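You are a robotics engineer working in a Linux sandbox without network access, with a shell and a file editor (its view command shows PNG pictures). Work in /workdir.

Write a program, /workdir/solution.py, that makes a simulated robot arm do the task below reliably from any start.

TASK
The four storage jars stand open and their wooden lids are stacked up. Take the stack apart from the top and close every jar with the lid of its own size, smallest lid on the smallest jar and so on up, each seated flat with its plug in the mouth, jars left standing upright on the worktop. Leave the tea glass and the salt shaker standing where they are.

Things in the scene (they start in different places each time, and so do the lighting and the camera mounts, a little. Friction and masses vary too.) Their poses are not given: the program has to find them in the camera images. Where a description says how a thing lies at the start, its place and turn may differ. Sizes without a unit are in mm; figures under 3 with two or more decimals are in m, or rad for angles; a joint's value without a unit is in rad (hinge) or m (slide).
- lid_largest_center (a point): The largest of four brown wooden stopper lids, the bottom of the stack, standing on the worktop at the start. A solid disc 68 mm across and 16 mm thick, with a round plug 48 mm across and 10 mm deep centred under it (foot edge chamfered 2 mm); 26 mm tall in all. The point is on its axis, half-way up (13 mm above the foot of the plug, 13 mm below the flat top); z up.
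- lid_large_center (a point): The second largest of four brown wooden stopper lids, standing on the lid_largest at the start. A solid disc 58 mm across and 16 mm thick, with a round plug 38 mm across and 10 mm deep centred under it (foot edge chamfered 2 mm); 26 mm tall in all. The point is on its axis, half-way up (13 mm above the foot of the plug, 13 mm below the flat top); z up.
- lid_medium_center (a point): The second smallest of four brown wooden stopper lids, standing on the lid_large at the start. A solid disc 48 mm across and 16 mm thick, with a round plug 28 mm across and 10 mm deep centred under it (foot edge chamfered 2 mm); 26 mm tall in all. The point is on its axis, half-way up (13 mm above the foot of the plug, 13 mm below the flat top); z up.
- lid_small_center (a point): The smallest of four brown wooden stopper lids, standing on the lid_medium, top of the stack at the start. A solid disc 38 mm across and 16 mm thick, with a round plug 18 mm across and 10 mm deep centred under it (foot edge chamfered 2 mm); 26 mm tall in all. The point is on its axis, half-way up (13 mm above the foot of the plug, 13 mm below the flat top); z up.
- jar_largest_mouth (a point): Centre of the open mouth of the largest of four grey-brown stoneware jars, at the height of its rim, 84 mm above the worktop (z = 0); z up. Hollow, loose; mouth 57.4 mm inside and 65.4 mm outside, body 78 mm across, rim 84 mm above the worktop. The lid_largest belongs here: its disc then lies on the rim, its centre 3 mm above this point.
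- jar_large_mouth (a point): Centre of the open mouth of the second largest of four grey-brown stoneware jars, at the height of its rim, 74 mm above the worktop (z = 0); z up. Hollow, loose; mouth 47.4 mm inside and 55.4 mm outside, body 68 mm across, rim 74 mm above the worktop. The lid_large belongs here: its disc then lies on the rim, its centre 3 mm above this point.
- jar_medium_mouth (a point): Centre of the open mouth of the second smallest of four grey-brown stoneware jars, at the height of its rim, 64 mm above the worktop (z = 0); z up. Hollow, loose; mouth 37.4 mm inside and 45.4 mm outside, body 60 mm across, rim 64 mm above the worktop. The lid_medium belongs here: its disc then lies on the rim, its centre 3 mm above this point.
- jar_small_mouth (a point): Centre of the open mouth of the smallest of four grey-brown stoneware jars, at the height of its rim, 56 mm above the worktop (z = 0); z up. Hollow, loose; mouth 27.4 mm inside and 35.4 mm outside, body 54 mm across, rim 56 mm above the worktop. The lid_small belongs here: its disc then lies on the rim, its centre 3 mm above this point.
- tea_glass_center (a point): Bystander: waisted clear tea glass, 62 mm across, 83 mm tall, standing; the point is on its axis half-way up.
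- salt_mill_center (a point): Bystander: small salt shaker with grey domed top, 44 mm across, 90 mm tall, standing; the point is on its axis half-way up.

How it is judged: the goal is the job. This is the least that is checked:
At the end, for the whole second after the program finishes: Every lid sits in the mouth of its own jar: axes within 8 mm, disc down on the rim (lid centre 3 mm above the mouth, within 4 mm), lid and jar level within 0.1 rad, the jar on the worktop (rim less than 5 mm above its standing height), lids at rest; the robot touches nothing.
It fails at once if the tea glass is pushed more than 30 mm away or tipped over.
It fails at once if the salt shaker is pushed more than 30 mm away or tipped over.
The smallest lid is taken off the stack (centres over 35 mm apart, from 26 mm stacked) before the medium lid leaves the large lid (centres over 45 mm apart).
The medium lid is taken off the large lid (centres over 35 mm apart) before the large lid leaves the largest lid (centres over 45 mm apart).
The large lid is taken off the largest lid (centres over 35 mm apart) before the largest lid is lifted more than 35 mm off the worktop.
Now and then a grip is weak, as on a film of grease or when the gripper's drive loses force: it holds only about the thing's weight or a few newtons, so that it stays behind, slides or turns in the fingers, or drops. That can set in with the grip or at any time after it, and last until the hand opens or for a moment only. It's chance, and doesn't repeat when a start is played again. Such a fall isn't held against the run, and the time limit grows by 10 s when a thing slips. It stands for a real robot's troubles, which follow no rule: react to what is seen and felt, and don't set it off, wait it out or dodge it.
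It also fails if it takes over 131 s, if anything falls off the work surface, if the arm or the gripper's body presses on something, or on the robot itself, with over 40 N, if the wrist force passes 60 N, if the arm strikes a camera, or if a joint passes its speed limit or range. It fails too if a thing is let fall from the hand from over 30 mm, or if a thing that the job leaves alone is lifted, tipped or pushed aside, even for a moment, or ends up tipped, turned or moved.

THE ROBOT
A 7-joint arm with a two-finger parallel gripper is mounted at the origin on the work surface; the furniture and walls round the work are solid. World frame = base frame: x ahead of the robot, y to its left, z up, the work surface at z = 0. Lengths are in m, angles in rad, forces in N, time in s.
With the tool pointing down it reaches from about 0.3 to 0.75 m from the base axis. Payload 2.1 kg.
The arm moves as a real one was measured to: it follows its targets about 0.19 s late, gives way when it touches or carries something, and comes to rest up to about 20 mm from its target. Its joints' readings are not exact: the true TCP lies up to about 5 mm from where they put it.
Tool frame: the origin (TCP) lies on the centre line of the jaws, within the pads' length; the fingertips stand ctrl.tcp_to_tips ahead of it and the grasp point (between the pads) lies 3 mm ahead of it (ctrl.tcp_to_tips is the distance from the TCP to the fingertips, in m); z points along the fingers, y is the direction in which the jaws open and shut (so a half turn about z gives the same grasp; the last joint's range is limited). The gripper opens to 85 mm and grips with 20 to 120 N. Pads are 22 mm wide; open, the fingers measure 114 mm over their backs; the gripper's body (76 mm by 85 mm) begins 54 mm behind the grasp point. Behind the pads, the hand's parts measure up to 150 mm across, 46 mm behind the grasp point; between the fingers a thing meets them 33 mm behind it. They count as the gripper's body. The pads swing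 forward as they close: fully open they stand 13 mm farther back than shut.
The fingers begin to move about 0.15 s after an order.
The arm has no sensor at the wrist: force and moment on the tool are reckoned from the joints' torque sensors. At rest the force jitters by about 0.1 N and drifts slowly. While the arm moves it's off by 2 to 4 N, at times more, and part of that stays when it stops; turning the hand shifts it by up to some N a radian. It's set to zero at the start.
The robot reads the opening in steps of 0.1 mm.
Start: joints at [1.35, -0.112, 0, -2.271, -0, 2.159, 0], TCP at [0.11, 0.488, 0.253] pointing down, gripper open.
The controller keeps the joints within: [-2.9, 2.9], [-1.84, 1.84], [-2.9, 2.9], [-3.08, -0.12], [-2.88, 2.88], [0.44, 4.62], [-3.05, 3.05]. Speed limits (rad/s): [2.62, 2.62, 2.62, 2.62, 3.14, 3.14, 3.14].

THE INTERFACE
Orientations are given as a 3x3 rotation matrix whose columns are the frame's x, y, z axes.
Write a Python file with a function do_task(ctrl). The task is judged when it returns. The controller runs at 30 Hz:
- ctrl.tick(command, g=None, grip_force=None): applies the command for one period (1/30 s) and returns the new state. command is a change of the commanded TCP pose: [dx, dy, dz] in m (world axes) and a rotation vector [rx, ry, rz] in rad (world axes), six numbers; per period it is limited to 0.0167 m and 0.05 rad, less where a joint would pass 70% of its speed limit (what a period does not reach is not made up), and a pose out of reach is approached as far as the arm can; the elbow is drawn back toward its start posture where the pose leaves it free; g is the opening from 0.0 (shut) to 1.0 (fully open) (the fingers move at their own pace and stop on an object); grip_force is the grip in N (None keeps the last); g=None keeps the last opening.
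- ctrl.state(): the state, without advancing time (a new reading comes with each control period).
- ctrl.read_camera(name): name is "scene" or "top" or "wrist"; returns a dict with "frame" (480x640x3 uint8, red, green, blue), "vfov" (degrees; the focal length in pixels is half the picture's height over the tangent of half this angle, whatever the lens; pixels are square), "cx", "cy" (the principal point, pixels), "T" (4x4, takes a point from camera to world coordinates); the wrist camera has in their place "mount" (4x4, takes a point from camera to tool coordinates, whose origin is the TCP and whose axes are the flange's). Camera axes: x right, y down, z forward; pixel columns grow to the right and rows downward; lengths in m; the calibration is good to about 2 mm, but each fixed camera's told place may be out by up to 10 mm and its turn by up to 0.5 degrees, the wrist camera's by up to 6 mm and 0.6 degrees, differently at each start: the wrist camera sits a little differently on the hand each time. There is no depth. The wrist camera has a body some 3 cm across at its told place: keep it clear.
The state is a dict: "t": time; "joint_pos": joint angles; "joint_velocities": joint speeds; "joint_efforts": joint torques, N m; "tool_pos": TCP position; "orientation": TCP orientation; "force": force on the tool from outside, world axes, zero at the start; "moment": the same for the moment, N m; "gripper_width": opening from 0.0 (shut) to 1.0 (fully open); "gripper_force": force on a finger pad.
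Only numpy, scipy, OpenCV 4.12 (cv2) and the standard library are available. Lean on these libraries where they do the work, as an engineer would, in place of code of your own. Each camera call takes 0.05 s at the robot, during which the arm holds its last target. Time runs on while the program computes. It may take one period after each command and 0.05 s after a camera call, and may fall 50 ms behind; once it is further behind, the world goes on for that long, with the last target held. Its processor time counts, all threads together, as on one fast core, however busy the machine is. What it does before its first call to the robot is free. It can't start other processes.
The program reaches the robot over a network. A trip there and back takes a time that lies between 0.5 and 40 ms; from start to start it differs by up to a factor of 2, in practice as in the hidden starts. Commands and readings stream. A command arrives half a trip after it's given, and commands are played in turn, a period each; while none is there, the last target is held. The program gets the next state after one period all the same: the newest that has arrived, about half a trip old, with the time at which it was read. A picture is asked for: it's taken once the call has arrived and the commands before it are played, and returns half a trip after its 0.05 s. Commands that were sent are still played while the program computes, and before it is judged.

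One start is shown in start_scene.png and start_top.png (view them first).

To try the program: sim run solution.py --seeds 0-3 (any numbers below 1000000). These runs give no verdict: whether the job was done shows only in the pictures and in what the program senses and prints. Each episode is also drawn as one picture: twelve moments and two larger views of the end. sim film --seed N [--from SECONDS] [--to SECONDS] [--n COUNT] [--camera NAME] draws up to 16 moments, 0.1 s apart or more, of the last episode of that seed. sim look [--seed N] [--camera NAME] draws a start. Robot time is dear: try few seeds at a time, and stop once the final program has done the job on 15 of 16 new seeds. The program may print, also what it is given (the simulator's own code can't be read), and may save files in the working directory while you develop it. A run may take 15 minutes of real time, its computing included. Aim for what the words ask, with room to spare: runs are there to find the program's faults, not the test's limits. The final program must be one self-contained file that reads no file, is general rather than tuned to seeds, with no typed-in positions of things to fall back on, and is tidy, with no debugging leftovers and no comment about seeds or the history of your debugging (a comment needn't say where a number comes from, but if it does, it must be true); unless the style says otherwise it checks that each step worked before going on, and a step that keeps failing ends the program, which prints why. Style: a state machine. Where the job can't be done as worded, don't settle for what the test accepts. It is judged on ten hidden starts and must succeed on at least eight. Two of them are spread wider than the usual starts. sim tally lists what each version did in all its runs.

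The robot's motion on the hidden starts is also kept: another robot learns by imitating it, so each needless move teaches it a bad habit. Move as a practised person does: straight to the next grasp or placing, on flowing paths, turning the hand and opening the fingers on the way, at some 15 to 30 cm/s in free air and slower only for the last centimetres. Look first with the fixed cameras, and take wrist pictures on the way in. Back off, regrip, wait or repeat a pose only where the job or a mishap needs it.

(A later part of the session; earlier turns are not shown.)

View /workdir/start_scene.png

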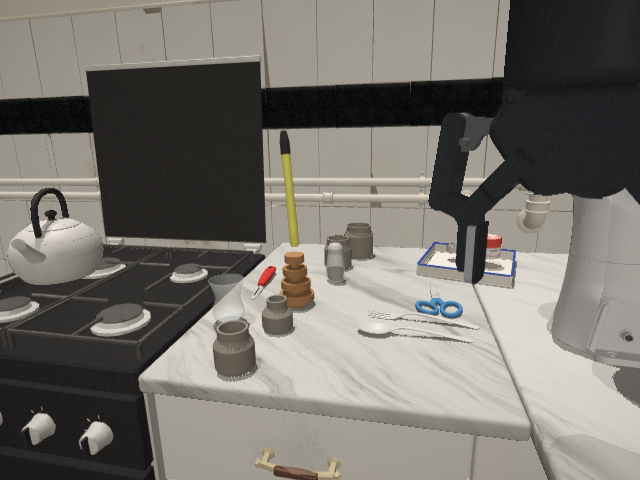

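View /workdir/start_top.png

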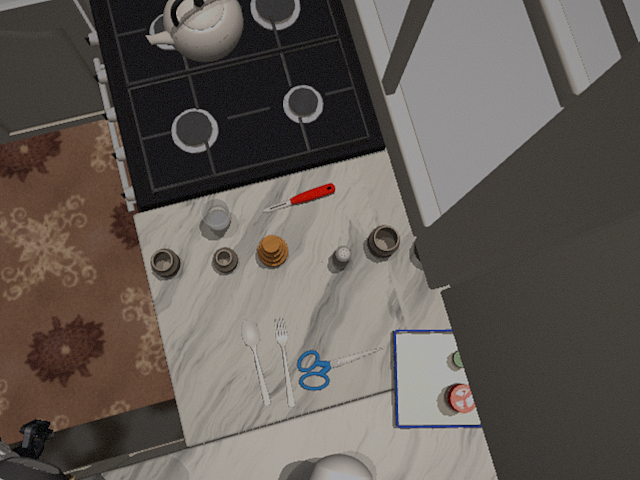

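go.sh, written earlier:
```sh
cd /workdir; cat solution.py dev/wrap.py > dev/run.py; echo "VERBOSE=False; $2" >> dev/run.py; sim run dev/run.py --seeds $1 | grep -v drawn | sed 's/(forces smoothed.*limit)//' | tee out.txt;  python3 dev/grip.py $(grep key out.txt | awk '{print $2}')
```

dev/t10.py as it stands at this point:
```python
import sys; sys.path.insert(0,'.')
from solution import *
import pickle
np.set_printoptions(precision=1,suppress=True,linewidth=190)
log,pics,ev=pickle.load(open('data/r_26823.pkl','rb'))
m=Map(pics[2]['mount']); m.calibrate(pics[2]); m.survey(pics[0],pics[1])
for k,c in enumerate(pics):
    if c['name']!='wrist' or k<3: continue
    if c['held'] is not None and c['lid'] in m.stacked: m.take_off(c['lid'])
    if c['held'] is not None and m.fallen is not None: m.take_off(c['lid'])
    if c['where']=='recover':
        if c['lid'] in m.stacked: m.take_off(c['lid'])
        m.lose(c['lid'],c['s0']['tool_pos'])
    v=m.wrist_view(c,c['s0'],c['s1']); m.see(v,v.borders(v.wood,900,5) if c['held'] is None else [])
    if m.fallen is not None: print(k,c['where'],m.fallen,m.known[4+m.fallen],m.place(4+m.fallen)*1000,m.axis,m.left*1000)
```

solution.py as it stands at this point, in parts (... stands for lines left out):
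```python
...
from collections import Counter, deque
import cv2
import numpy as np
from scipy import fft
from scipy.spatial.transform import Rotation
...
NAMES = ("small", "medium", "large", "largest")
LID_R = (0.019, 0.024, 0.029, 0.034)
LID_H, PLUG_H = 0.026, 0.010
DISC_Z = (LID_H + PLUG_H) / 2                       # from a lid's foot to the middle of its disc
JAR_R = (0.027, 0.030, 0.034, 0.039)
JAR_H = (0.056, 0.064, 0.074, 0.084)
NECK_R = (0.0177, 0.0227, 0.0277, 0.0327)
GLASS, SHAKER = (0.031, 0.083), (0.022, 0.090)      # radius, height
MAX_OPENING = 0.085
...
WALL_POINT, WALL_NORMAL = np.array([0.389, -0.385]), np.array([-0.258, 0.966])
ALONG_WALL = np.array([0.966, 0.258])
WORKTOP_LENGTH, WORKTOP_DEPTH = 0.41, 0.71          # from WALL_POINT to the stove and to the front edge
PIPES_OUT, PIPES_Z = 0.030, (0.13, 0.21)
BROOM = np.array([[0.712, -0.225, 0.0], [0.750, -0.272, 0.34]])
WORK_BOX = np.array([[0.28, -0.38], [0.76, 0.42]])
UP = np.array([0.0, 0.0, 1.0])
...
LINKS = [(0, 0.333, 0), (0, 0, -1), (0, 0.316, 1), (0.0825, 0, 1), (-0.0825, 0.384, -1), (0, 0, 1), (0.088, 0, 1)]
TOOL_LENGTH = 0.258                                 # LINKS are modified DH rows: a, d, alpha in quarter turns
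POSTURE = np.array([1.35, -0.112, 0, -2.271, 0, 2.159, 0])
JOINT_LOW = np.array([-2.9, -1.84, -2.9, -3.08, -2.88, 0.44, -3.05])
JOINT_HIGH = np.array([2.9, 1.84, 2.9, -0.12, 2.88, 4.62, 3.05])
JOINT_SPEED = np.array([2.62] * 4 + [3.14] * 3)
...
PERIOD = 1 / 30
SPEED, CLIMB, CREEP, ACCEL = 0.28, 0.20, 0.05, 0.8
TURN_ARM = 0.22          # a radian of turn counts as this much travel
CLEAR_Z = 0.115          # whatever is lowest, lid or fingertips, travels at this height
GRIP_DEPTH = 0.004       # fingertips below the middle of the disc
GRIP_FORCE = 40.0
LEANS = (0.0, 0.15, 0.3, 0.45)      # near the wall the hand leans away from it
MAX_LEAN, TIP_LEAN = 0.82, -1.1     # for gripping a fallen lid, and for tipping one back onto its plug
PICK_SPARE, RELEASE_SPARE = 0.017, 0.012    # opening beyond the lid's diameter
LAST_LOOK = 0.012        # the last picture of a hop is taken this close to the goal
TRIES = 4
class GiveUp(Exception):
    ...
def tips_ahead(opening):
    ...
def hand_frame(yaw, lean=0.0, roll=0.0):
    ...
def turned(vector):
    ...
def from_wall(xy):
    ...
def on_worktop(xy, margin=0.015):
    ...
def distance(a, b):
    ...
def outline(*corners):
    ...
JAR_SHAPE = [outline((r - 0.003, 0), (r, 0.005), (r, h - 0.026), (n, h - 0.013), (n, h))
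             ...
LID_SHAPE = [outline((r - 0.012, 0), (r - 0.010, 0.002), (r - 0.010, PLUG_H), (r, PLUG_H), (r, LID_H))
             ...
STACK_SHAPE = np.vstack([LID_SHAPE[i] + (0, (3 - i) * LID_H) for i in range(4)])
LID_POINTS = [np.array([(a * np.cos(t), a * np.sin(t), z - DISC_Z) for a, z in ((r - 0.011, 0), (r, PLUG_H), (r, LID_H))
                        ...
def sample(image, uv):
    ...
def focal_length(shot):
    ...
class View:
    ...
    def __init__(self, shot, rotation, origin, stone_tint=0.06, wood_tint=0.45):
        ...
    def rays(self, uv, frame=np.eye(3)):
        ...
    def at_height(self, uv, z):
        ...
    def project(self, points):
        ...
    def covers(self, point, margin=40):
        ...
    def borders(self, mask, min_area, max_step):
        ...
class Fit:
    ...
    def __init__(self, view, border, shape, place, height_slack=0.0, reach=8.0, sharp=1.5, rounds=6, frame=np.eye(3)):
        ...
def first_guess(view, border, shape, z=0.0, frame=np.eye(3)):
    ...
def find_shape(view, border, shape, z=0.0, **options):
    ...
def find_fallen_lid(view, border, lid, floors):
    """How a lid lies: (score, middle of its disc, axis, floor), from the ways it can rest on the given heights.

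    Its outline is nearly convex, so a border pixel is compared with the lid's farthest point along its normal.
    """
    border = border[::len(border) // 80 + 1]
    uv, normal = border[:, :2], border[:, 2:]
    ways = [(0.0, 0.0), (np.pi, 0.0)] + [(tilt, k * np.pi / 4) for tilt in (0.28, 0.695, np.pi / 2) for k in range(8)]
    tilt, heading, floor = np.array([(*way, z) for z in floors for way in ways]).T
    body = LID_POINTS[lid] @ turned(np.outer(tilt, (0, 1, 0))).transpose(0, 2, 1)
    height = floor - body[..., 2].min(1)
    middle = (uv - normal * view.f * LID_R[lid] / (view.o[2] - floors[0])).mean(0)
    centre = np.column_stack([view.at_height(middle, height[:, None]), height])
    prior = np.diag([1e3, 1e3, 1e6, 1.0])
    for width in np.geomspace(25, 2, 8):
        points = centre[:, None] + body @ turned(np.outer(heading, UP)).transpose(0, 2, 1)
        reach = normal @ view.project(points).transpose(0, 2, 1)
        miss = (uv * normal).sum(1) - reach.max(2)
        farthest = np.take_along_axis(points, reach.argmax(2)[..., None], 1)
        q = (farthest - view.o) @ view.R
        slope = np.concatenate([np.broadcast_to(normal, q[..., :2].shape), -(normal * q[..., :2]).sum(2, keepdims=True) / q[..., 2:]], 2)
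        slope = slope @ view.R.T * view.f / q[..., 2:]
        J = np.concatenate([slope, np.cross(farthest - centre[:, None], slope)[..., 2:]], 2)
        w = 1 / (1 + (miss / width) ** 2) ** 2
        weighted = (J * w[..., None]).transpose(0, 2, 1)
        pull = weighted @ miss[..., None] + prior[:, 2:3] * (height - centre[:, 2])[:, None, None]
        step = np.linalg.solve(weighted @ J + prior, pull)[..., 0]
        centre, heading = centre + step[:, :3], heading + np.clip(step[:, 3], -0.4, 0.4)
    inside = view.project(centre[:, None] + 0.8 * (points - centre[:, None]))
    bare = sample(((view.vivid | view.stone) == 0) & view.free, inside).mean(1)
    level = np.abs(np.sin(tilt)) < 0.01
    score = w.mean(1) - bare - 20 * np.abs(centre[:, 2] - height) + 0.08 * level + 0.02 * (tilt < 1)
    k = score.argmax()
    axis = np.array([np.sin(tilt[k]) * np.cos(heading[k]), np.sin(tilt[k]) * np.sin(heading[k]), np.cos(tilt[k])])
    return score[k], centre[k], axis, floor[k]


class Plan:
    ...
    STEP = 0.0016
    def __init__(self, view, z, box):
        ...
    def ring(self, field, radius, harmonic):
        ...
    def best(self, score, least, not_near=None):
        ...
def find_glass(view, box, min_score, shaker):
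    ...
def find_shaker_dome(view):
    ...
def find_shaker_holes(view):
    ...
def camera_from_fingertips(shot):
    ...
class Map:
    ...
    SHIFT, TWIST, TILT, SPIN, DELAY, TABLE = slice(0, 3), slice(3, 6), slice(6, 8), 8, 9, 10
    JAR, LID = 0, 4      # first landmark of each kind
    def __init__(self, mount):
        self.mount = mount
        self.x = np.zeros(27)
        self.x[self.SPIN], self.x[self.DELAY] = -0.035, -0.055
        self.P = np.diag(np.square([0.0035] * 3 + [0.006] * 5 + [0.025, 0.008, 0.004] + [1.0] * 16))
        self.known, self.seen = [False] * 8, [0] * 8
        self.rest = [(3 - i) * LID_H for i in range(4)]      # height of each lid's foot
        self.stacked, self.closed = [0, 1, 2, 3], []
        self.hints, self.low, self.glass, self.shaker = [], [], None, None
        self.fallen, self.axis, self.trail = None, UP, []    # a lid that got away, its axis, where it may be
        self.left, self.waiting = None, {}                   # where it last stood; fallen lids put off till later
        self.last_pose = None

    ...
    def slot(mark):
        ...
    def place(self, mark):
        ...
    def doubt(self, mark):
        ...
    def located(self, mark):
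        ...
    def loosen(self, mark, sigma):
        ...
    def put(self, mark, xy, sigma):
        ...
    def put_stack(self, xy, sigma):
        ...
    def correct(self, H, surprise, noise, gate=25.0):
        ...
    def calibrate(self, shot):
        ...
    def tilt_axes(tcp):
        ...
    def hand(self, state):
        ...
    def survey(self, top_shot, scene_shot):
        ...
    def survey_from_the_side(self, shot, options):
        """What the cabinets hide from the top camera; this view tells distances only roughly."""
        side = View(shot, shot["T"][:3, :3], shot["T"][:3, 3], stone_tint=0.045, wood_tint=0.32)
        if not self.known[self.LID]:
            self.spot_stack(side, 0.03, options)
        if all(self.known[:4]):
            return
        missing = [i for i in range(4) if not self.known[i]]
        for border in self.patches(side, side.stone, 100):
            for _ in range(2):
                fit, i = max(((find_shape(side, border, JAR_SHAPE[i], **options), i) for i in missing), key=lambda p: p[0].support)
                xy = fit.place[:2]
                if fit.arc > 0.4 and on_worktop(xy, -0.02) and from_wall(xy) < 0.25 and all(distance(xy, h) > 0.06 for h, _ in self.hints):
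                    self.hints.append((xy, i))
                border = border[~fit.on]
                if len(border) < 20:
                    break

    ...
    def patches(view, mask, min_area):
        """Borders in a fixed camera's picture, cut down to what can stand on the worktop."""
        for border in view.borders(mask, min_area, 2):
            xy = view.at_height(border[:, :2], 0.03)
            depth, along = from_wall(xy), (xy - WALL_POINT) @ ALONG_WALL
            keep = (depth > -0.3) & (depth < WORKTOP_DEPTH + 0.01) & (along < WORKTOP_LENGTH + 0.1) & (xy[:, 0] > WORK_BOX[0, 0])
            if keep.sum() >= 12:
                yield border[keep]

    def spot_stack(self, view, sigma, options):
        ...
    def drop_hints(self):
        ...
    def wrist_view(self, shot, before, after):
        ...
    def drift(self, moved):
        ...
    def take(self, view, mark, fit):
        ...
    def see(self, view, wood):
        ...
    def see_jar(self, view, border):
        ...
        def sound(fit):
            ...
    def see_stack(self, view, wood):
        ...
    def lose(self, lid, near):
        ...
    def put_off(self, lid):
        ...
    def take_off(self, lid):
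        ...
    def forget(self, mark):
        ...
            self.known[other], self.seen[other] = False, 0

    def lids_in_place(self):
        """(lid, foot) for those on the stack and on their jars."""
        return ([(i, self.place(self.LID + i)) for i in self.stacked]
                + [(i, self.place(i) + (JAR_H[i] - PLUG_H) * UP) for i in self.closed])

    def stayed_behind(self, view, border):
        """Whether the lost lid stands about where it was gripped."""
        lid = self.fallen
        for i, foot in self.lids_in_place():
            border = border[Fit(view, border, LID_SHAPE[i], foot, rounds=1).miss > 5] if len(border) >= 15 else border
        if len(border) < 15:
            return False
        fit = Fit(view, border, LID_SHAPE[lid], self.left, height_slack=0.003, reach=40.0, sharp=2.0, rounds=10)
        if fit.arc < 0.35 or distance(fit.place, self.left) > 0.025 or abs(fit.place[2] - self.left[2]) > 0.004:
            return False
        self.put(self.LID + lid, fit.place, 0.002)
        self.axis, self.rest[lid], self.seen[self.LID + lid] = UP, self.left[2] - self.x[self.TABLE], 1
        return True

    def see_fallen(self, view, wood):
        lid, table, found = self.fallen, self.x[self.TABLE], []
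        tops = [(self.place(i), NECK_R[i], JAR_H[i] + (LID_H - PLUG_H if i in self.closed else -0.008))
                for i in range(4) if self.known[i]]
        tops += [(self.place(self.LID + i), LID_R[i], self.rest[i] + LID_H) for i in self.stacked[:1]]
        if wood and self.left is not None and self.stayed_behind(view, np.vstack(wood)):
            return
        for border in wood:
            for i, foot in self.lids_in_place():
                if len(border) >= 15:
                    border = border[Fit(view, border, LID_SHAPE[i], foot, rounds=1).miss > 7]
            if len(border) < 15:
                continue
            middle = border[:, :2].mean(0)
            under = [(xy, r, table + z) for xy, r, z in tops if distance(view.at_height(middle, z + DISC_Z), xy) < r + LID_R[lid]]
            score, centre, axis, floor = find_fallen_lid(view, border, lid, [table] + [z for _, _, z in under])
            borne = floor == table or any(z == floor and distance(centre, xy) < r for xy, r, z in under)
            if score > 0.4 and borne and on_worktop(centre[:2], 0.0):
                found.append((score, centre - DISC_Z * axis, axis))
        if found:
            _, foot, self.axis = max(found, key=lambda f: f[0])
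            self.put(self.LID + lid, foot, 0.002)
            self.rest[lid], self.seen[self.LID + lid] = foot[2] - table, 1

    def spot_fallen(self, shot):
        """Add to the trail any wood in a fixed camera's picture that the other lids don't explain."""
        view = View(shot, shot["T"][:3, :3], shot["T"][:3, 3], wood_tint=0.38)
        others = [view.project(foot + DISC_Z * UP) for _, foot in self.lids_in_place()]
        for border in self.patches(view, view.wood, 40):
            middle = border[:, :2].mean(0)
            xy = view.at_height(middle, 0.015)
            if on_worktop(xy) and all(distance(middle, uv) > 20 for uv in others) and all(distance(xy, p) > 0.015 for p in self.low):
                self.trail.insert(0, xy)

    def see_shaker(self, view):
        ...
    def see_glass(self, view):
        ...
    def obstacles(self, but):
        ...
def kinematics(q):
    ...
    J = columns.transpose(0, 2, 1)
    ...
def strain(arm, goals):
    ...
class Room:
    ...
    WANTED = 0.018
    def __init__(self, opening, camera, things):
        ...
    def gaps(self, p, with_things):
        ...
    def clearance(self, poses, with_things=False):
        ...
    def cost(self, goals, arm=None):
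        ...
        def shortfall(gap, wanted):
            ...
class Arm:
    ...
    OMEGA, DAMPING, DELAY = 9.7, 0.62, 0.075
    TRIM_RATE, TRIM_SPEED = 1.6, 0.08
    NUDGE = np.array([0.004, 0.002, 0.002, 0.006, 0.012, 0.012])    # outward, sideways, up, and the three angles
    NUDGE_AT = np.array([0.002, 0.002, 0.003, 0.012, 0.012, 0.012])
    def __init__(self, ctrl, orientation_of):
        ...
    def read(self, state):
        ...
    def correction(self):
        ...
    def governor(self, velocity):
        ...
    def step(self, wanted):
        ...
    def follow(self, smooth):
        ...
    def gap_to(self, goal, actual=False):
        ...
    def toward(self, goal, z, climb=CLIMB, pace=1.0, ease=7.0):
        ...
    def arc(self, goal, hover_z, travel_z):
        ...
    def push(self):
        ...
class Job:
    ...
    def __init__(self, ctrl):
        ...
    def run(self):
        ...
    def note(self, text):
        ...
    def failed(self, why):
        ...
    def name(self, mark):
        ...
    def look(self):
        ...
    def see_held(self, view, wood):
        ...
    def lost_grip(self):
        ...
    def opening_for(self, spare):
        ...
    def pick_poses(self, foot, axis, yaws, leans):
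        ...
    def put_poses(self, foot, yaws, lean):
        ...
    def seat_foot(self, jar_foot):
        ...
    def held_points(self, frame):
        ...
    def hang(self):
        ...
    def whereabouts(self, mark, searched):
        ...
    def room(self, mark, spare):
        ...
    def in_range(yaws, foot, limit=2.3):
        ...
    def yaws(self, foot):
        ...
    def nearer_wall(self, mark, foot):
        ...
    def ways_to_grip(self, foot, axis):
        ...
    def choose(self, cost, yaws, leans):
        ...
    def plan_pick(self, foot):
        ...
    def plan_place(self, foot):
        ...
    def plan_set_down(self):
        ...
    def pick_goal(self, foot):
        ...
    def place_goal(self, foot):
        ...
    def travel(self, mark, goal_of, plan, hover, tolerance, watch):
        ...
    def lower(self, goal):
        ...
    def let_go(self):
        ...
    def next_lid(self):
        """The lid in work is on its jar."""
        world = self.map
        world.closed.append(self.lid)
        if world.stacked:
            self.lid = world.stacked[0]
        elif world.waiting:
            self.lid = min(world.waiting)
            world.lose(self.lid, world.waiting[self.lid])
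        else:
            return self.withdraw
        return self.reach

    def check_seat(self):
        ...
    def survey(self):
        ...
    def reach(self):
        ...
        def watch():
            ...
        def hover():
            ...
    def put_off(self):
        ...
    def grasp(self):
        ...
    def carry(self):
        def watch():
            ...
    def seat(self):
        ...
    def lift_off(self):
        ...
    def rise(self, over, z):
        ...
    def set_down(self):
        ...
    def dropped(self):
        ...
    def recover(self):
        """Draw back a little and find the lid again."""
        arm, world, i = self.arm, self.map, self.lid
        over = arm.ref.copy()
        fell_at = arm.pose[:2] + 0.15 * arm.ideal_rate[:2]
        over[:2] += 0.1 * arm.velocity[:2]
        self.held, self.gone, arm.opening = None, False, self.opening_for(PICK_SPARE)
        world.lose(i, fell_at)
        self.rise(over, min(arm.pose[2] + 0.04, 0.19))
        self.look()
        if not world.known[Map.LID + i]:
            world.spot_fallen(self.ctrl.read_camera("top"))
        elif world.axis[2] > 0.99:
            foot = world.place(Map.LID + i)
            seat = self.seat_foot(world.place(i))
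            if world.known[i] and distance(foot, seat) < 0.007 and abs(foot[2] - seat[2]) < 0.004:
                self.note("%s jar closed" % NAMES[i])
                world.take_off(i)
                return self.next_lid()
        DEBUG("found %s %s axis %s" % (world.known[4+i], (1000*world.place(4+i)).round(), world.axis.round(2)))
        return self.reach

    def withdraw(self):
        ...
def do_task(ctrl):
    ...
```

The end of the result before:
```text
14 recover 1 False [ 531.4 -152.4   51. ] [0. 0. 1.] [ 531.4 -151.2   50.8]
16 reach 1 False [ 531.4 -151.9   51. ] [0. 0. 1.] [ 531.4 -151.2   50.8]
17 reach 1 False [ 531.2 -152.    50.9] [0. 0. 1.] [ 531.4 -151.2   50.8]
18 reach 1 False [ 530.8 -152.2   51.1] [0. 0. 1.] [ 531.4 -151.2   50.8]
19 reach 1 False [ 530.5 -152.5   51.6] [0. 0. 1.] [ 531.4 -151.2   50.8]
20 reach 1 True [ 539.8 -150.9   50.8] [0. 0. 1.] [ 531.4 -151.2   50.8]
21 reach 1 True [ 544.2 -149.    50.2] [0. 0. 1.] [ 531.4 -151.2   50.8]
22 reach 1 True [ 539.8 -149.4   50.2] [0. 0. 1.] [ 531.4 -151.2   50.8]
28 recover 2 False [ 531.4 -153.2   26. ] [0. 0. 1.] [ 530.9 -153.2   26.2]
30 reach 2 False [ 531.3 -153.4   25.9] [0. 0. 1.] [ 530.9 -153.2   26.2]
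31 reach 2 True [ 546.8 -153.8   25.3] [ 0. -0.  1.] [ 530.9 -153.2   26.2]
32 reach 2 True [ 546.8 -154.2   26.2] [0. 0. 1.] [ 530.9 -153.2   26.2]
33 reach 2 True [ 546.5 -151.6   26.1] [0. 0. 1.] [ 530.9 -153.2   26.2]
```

```bash
cd /workdir && cat >> dev/t10.py <<'E'
    if k in (14,16,17,28,30):
        b=np.vstack(v.borders(v.wood,900,5)); im=c['frame'][...,::-1].copy(); lid=m.fallen
        for p in b: cv2.circle(im,(int(p[0]),int(p[1])),1,(255,0,0),-1)
        for i, foot in m.lids_in_place(): b=b[Fit(v,b,LID_SHAPE[i],foot,rounds=1).miss>5]
        for p in b: cv2.circle(im,(int(p[0]),int(p[1])),2,(0,255,0),-1)
        if len(b)>5:
            fit=Fit(v,b,LID_SHAPE[lid],m.left,height_slack=.003,reach=40.,sharp=2.,rounds=10); print('   ',len(b),fit.arc,fit.share,(fit.place-m.left)*1000)
        globals().setdefault('ims',[]).append(im)
cv2.imwrite('o.png',np.vstack([np.hstack(ims[:2]),np.hstack(ims[3:5])]))
E
python3 dev/t10.py
```

View /workdir/o.png

```text
14 recover 1 False [ 531.4 -152.4   51. ] [0. 0. 1.] [ 531.4 -151.2   50.8]
    7 0.125 0.9772276498639066 [ 8.5 -0.   0. ]
16 reach 1 False [ 531.4 -151.9   51. ] [0. 0. 1.] [ 531.4 -151.2   50.8]
    6 0.125 0.9713836107427082 [ 8.6  1.8 -0. ]
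17 reach 1 False [ 531.2 -152.    50.9] [0. 0. 1.] [ 531.4 -151.2   50.8]
    14 0.20833333333333334 0.9341007209028104 [ 7.6  0.6 -0.1]
18 reach 1 False [ 530.8 -152.2   51.1] [0. 0. 1.] [ 531.4 -151.2   50.8]
19 reach 1 False [ 530.5 -152.5   51.6] [0. 0. 1.] [ 531.4 -151.2   50.8]
20 reach 1 True [ 539.8 -150.9   50.8] [0. 0. 1.] [ 531.4 -151.2   50.8]
21 reach 1 True [ 544.2 -149.    50.2] [0. 0. 1.] [ 531.4 -151.2   50.8]
22 reach 1 True [ 539.8 -149.4   50.2] [0. 0. 1.] [ 531.4 -151.2   50.8]
28 recover 2 False [ 531.4 -153.2   26. ] [0. 0. 1.] [ 530.9 -153.2   26.2]
    10 0.20833333333333334 0.9828111811002499 [16.3  1.3  0.2]
30 reach 2 False [ 531.3 -153.4   25.9] [0. 0. 1.] [ 530.9 -153.2   26.2]
    13 0.25 0.9824143373385573 [16.   0.7 -0.2]
31 reach 2 True [ 546.8 -153.8   25.3] [ 0. -0.  1.] [ 530.9 -153.2   26.2]
32 reach 2 True [ 546.8 -154.2   26.2] [0. 0. 1.] [ 530.9 -153.2   26.2]
33 reach 2 True [ 546.5 -151.6   26.1] [0. 0. 1.] [ 530.9 -153.2   26.2]
```

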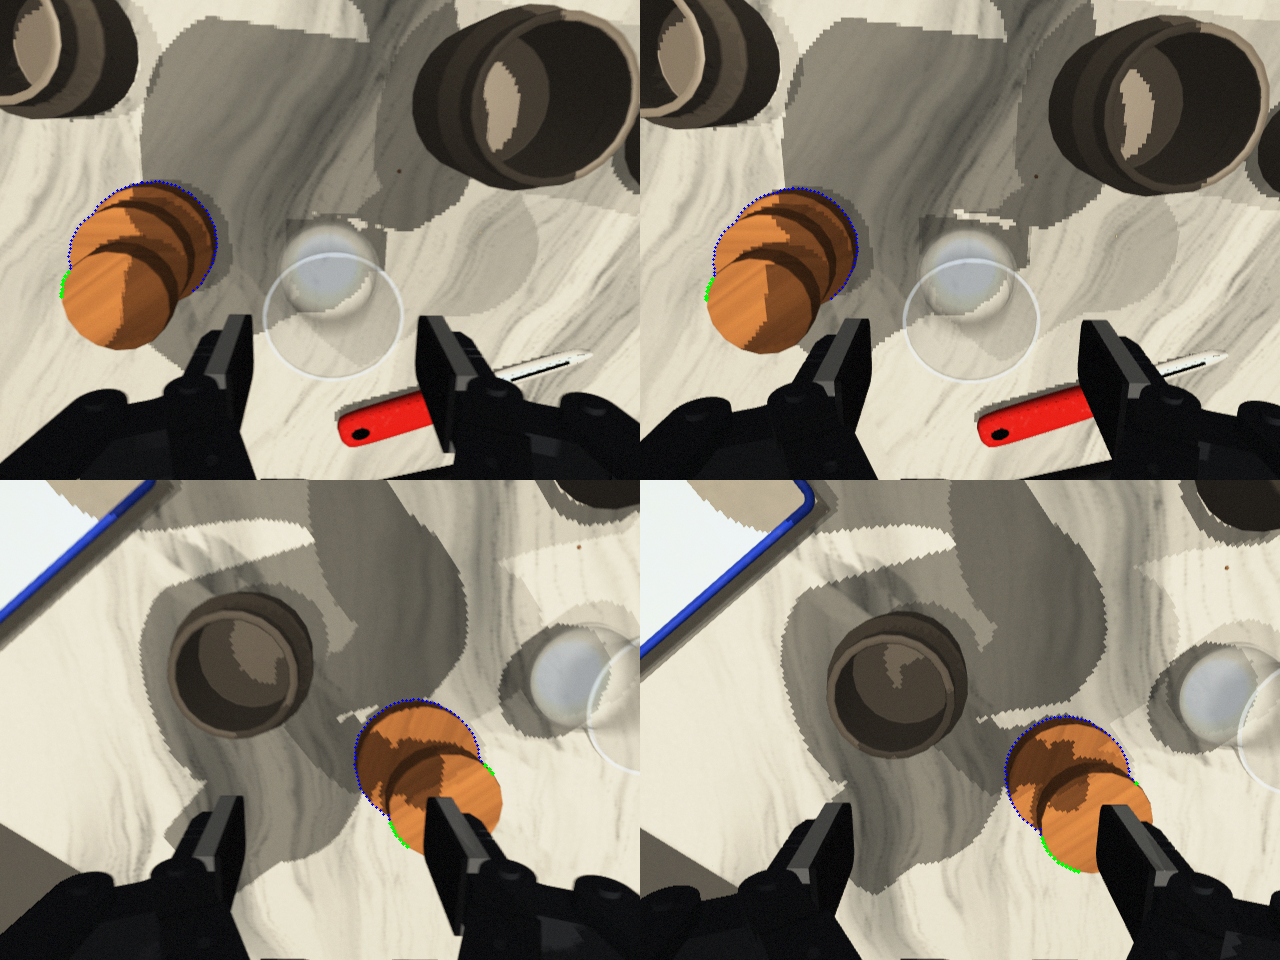

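```bash
cd /workdir && python3 - <<'E'
s=open('solution.py').read()
def rep(a,b):
    global s
    assert s.count(a)==1,(s.count(a),a); s=s.replace(a,b)
i=s.index('    def stayed_behind'); j=s.index('    def spot_fallen')
s=s[:i]+'''    def stayed_behind(self, view, border):
        """Whether the lost lid stands about where it was gripped; a mere glimpse of it there is a lead."""
        lid = self.fallen
        fit = Fit(view, border, LID_SHAPE[lid], self.left, height_slack=0.003, reach=40.0, sharp=2.0, rounds=10)
        if fit.share < 0.6 or distance(fit.place, self.left) > 0.025 or abs(fit.place[2] - self.left[2]) > 0.004:
            return False
        if fit.arc < 0.35:
            self.trail.insert(0, fit.place[:2])
        else:
            self.found(np.append(fit.place[:2], self.left[2]), UP)
        return True

    def found(self, foot, axis):
        self.put(self.LID + self.fallen, foot, 0.002)
        self.axis, self.rest[self.fallen], self.seen[self.LID + self.fallen] = axis, foot[2] - self.x[self.TABLE], 1

    def see_fallen(self, view, wood):
        lid, table, candidates = self.fallen, self.x[self.TABLE], []
        tops = [(self.place(i), NECK_R[i], JAR_H[i] + (LID_H - PLUG_H if i in self.closed else -0.008))
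                for i in range(4) if self.known[i]]
        tops += [(self.place(self.LID + i), LID_R[i], self.rest[i] + LID_H) for i in self.stacked[:1]]
        for border in wood:
            for i, foot in self.lids_in_place():
                if len(border) >= 5:
                    border = border[Fit(view, border, LID_SHAPE[i], foot, rounds=1).miss > 6]
            if len(border) >= 5 and self.left is not None and self.stayed_behind(view, border):
                return
            if len(border) < 15:
                continue
            middle = border[:, :2].mean(0)
            if any(distance(view.at_height(middle, DISC_Z), xy) < 0.025 for xy in self.waiting.values()):
                continue
            under = [(xy, r, table + z) for xy, r, z in tops if distance(view.at_height(middle, z + DISC_Z), xy) < r + LID_R[lid]]
            score, centre, axis, floor = find_fallen_lid(view, border, lid, [table] + [z for _, _, z in under])
            borne = floor == table or any(z == floor and distance(centre, xy) < r for xy, r, z in under)
            if score > 0.4 and borne and on_worktop(centre[:2], 0.0):
                candidates.append((score, centre - DISC_Z * axis, axis))
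        if candidates:
            self.found(*max(candidates, key=lambda c: c[0])[1:])

'''+s[j:]
rep('''        if not world.known[Map.LID + i]:
            world.spot_fallen(self.ctrl.read_camera("top"))
        elif world.axis[2] > 0.99:''','''        if not world.known[Map.LID + i] and len(world.trail) == 1:
            world.spot_fallen(self.ctrl.read_camera("top"))
        elif world.known[Map.LID + i] and world.axis[2] > 0.99:''')
rep('''        others = [view.project(foot + DISC_Z * UP) for _, foot in self.lids_in_place()]
''','''        others = [view.project(foot + DISC_Z * UP) for _, foot in self.lids_in_place()]
        others += [view.project(np.append(xy, DISC_Z)) for xy in self.waiting.values()]
''')
open('solution.py','w').write(s)
E
sed -i '/if k in (14/,$d; s/,m.left\*1000)/,[t*1000 for t in m.trail])/' dev/t10.py; python3 dev/t10.py && bash dev/go.sh 13,26 "DROPS={0:5,1:6,2:7,3:8}"
```

```text
14 recover 1 False [ 531.4 -152.4   51. ] [0. 0. 1.] [array([ 540. , -151.2]), array([524.3, -60.5])]
16 reach 1 False [ 531.4 -151.9   51. ] [0. 0. 1.] [array([ 539.7, -149.3]), array([ 540. , -151.2]), array([524.3, -60.5])]
17 reach 1 False [ 531.2 -152.    50.9] [0. 0. 1.] [array([ 539.1, -150.6]), array([ 539.7, -149.3]), array([ 540. , -151.2]), array([524.3, -60.5])]
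18 reach 1 False [ 530.8 -152.2   51.1] [0. 0. 1.] [array([ 539.1, -150.6]), array([ 539.7, -149.3]), array([ 540. , -151.2]), array([524.3, -60.5])]
19 reach 1 False [ 530.5 -152.5   51.6] [0. 0. 1.] [array([ 539.1, -150.6]), array([ 539.7, -149.3]), array([ 540. , -151.2]), array([524.3, -60.5])]
20 reach 1 True [ 539.8 -150.8   50.8] [0. 0. 1.] [array([ 539.1, -150.6]), array([ 539.7, -149.3]), array([ 540. , -151.2]), array([524.3, -60.5])]
21 reach 1 True [ 544.2 -149.    50.2] [0. 0. 1.] [array([ 539.1, -150.6]), array([ 539.7, -149.3]), array([ 540. , -151.2]), array([524.3, -60.5])]
22 reach 1 True [ 539.8 -149.4   50.2] [0. 0. 1.] [array([ 539.1, -150.6]), array([ 539.7, -149.3]), array([ 540. , -151.2]), array([524.3, -60.5])]
28 recover 2 False [ 531.4 -153.2   26. ] [0. 0. 1.] [array([ 547.2, -151.9]), array([ 483.7, -176. ])]
30 reach 2 False [ 531.3 -153.4   25.9] [0. 0. 1.] [array([ 546.9, -152.5]), array([ 547.2, -151.9]), array([ 483.7, -176. ])]
31 reach 2 False [ 531.1 -154.    25.5] [0. 0. 1.] [array([ 547.1, -153.8]), array([ 546.9, -152.5]), array([ 547.2, -151.9]), array([ 483.7, -176. ])]
32 reach 2 True [ 546.8 -154.2   26.2] [0. 0. 1.] [array([ 547.1, -153.8]), array([ 546.9, -152.5]), array([ 547.2, -151.9]), array([ 483.7, -176. ])]
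33 reach 2 True [ 546.5 -151.6   26.1] [0. 0. 1.] [array([ 547.1, -153.8]), array([ 546.9, -152.5]), array([ 547.2, -151.9]), array([ 483.7, -176. ])]
seed 13: ran (73.33 s, 0.4 s of it while the program computed)
  peaks : {'wrist_N': 7.97, 'joint_speed': 0.56}
  printed:
      6.2 s  small lid: it slipped from the fingers
             found True [ 538. -232.   24.] axis [ 0.  0. -1.]
             set down (np.float64(0.45032190115716414), array([ 0.60248969, -0.10041147,  0.02773803,  0.64      ,  0.        ]))
     13.8 s  small lid: it had to be set down for a new grip
             found True [604. -99.  23.] axis [ 0. -0. -1.]
             set down (np.float64(2.1807931327120404), array([ 0.60153768, -0.09406579,  0.03304374,  1.76      , -1.1       ]))
     20.2 s  small lid: it slipped from the fingers
             found True [ 604. -111.   28.] axis [ 0. -0. -1.]
             set down (np.float64(1.6311374989554117), array([ 0.60161342, -0.09446136,  0.03068871,  1.76      , -1.1       ]))
     30.0 s  small lid: it had to be set down for a new grip
             found True [603. -87.   3.] axis [ 0. -0.  1.]
             seat: height -1.6 off 0.7 held [ 2.3 -0.6 33.2] gripped [ 0.4 -0.  33.3]
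             check [ 0.2 -2.4 -1.6] arc 0.96 support 82
     39.2 s  small jar closed
     44.3 s  medium lid: it slipped from the fingers
             found False [ 476. -249.   53.] axis [0. 0. 1.]
             seat: height -0.7 off 2.1 held [-2.4 -0.2 33.8] gripped [-5.8  0.  32.4]
             check [ 1.  -1.  -1.1] arc 1.00 support 110
     52.3 s  medium jar closed
     56.6 s  large lid: it slipped from the fingers
             found True [ 481. -250.   26.] axis [0. 0. 1.]
             seat: height 0.1 off 0.5 held [-0.3 -0.2 30.8] gripped [-4.  -0.  30.7]
             check [-0.3 -0.1 -0. ] arc 0.92 support 96
     62.6 s  large jar closed
     65.7 s  largest lid: it slipped from the fingers
             found True [ 484. -249.   -0.] axis [0. 0. 1.]
             seat: height 0.4 off 0.6 held [-0.7 -0.2 26. ] gripped [-1.8  0.  28.1]
             check [ 0.3  0.8 -0.1] arc 1.00 support 97
     71.8 s  largest jar closed
    cal [0.0, 2.1, 2.8, -5.9, 0.1, 0.2, 6.5, -1.9, -38.1, -48.1, 0.1] wall [638, 664, 129, 263, 107]
    key 29315
seed 26: ran (38.06 s, 0.13 s of it while the program computed)
  peaks : {'wrist_N': 10.58, 'joint_speed': 0.25}
  printed:
             seat: height 5.7 off 2.3 held [-3.9  0.2 41.5] gripped [-0.3  0.  33.2]
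             check [2.4 0.8 0.7] arc 0.96 support 79
      7.8 s  small jar closed
     10.4 s  medium lid: it slipped from the fingers
             found False [527.  67.  51.] axis [0. 0. 1.]
             seat: height -0.0 off 1.3 held [-0.1 -0.4 33.9] gripped [-0.8 -0.  34.6]
             check [ 0.4  1.5 -0.6] arc 1.00 support 79
     18.0 s  medium jar closed
     21.2 s  large lid: it slipped from the fingers
             found True [531.  70.  25.] axis [0. 0. 1.]
             seat: height -1.6 off 0.8 held [-0.9 -0.4 30.3] gripped [-1.7  0.  31.4]
             check [ 2.1  1.9 -1. ] arc 0.92 support 73
     28.0 s  large jar closed
     31.0 s  largest lid: it slipped from the fingers
             found True [534.  64.  -3.] axis [0. 0. 1.]
             seat: height -0.4 off 0.4 held [ 0.1 -0.5 26.2] gripped [-1.9  0.  28.6]
             check [-1.   0.3  1.4] arc 1.00 support 101
     36.6 s  largest jar closed
    cal [-3.2, -0.2, 1.5, 9.2, -5.1, -0.6, 6.7, -6.4, -41.8, -62.4, -1.4] wall [586, 672, 193, 270, 396]
    key 26829
2 run
29315 
   5.7c:36.0/40 
   6.0c:36.0/40 6.0c:37.4/1 6.1c:39.7/0 6.2c:38.6/0 6.2c:34.2/0 6.2c:29.3/0 
   34.2c:36.2/40 
   43.8c:46.0/41 
   44.1c:46.0/41 44.1c:47.4/2 44.1c:49.7/0 44.2c:48.6/0 44.3c:44.2/0 44.3c:39.3/0 
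   47.6c:46.0/41 
   56.0c:55.9/42 
   56.3c:55.9/42 56.4c:57.3/1 56.4c:59.7/0 56.5c:58.6/0 56.5c:54.1/0 56.6c:49.4/0 
   59.1c:55.9/42 
   65.1c:66.0/44 65.3c:66.5/19 
   65.5c:66.6/14 65.5c:67.9/0 65.6c:69.8/0 65.7c:68.6/0 65.7c:64.2/0 65.7c:59.5/0 
   68.1c:66.0/44
26829 
   4.6c:36.1/40 
   4.9c:37.2/3 4.9c:39.5/0 5.0c:39.9/0 5.1c:36.7/21 5.1c:35.4/40 
   9.9c:46.1/41 
   10.2c:46.1/41 10.2c:49.1/0 10.3c:49.9/0 10.4c:46.4/0 10.4c:41.8/0 
   13.8c:46.0/41 
   20.7c:56.0/42 
   21.1c:56.0/42 21.1c:59.1/0 21.1c:59.9/0 21.2c:56.5/0 21.2c:51.7/0 
   23.7c:56.0/42 
   30.5c:66.0/44 
   30.8c:66.0/45 30.9c:69.1/0 30.9c:69.9/0 31.0c:66.5/0 31.0c:61.8/0 
   33.1c:66.0/44
```

```bash
cd /workdir && cp solution.py dev/v13_debug.py && python3 - <<'E'
s=open('solution.py').read()
def rep(a,b):
    global s
    assert s.count(a)==1,(s.count(a),a); s=s.replace(a,b)
s=''.join(l for l in s.splitlines(True) if 'DEBUG(' not in l)
rep('''        elif world.waiting:
            self.lid = min(world.waiting)
            world.lose(self.lid, world.waiting[self.lid])
''','''        elif len(world.closed) < 4:
            self.lid = min(set(range(4)) - set(world.closed))
            world.lose(self.lid, world.waiting.get(self.lid, self.arm.pose))
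''')
rep('''        """The lid in work is on its jar."""''','''        """The lid in work is on its jar: on to the top of the stack, then to any that were put off."""''')
rep('''        self.fallen, self.axis, self.trail = None, UP, []    # a lid that got away, its axis, where it may be
        self.left, self.waiting = None, {}                   # where it last stood; fallen lids put off till later
''','''        self.fallen, self.axis, self.trail = None, UP, []    # a lid that got away, its axis, where it may be
        self.left = None                                     # where that lid last stood
        self.waiting = {}                                    # fallen lids put off till later, with their places
''')
rep('''        self.hints, self.low, self.glass, self.shaker = [], [], None, None
''','''        self.hints, self.glass, self.shaker = [], None, None
        self.low = []                                        # points on low things, such as the knife's red handle
''')
rep('''        slope = np.concatenate([np.broadcast_to(normal, q[..., :2].shape), -(normal * q[..., :2]).sum(2, keepdims=True) / q[..., 2:]], 2)
        slope = slope @ view.R.T * view.f / q[..., 2:]
''','''        with_depth = -(normal * q[..., :2]).sum(2, keepdims=True) / q[..., 2:]
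        slope = np.concatenate([np.broadcast_to(normal, q[..., :2].shape), with_depth], 2) @ view.R.T * view.f / q[..., 2:]
''')
rep('''            if on_worktop(xy) and all(distance(middle, uv) > 20 for uv in others) and all(distance(xy, p) > 0.015 for p in self.low):
''','''            explained = any(distance(middle, uv) < 20 for uv in others) or any(distance(xy, p) < 0.015 for p in self.low)
            if on_worktop(xy) and not explained:
''')
rep('''                if fit.arc > 0.4 and on_worktop(xy, -0.02) and from_wall(xy) < 0.25 and all(distance(xy, h) > 0.06 for h, _ in self.hints):
''','''                hidden = on_worktop(xy, -0.02) and from_wall(xy) < 0.25
                if fit.arc > 0.4 and hidden and all(distance(xy, h) > 0.06 for h, _ in self.hints):
''')
rep('''            xy = view.at_height(border[:, :2], 0.03)
            depth, along = from_wall(xy), (xy - WALL_POINT) @ ALONG_WALL
            keep = (depth > -0.3) & (depth < WORKTOP_DEPTH + 0.01) & (along < WORKTOP_LENGTH + 0.1) & (xy[:, 0] > WORK_BOX[0, 0])
''','''            xy = view.at_height(border[:, :2], 0.03)
            keep = on_worktop(xy, -0.3) & (from_wall(xy) < WORKTOP_DEPTH + 0.01)
            keep &= (xy - WALL_POINT) @ ALONG_WALL < WORKTOP_LENGTH + 0.1
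''')
open('solution.py','w').write(s)
import ast,re
t=ast.parse(s)
names=[n.name for n in ast.walk(t) if isinstance(n,(ast.FunctionDef,ast.ClassDef))]
names+=[x.id for n in ast.walk(t) if isinstance(n,ast.Assign) for tg in n.targets for x in ast.walk(tg) if isinstance(x,ast.Name)]
names+=[x.attr for n in ast.walk(t) if isinstance(n,ast.Assign) for tg in n.targets for x in ast.walk(tg) if isinstance(x,ast.Attribute)]
print([n for n in set(names) if len(re.findall(r'\b%s\b'%n,s))<2])
print([(i+1,len(l)) for i,l in enumerate(s.splitlines()) if len(l)>128])
E
grep -n -i "seed\|debug\|open(" solution.py; sim run solution.py --seeds 100-103 | grep -v drawn
```

```text
['do_task']
[(83, 130), (473, 131), (678, 130), (978, 129), (1060, 130)]
seed 100: ran (40.06 s, 0.16 s of it while the program computed)
  peaks (forces smoothed over 0.04 s; joint_speed as a share of its limit): {'wrist_N': 8.08, 'joint_speed': 0.56}
  printed:
     10.7 s  small lid: it doesn't look seated
     18.6 s  small lid: it had to be set down for a new grip
     25.5 s  small lid: it had to be set down for a new grip
     31.9 s  small lid: it had to be set down for a new grip
     38.7 s  small lid: it had to be set down for a new grip
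    Stopping: small lid: it had to be set down for a new grip (4 times)
seed 101: ran (28.79 s, 0.05 s of it while the program computed)
  peaks (forces smoothed over 0.04 s; joint_speed as a share of its limit): {'wrist_N': 7.98, 'joint_speed': 0.21}
  printed:
      9.0 s  small jar closed
     15.1 s  medium jar closed
     21.1 s  large jar closed
     27.4 s  largest jar closed
seed 102: ran (29.8 s, 0.05 s of it while the program computed)
  peaks (forces smoothed over 0.04 s; joint_speed as a share of its limit): {'wrist_N': 7.83, 'joint_speed': 0.27}
  printed:
      8.1 s  small jar closed
     14.3 s  medium jar closed
     21.6 s  large jar closed
     28.4 s  largest jar closed
seed 103: ran (29.84 s, 0.05 s of it while the program computed)
  peaks (forces smoothed over 0.04 s; joint_speed as a share of its limit): {'wrist_N': 9.43, 'joint_speed': 0.4}
  printed:
      8.7 s  small jar closed
     15.8 s  medium jar closed
     22.7 s  large jar closed
     28.5 s  largest jar closed
4 run
```

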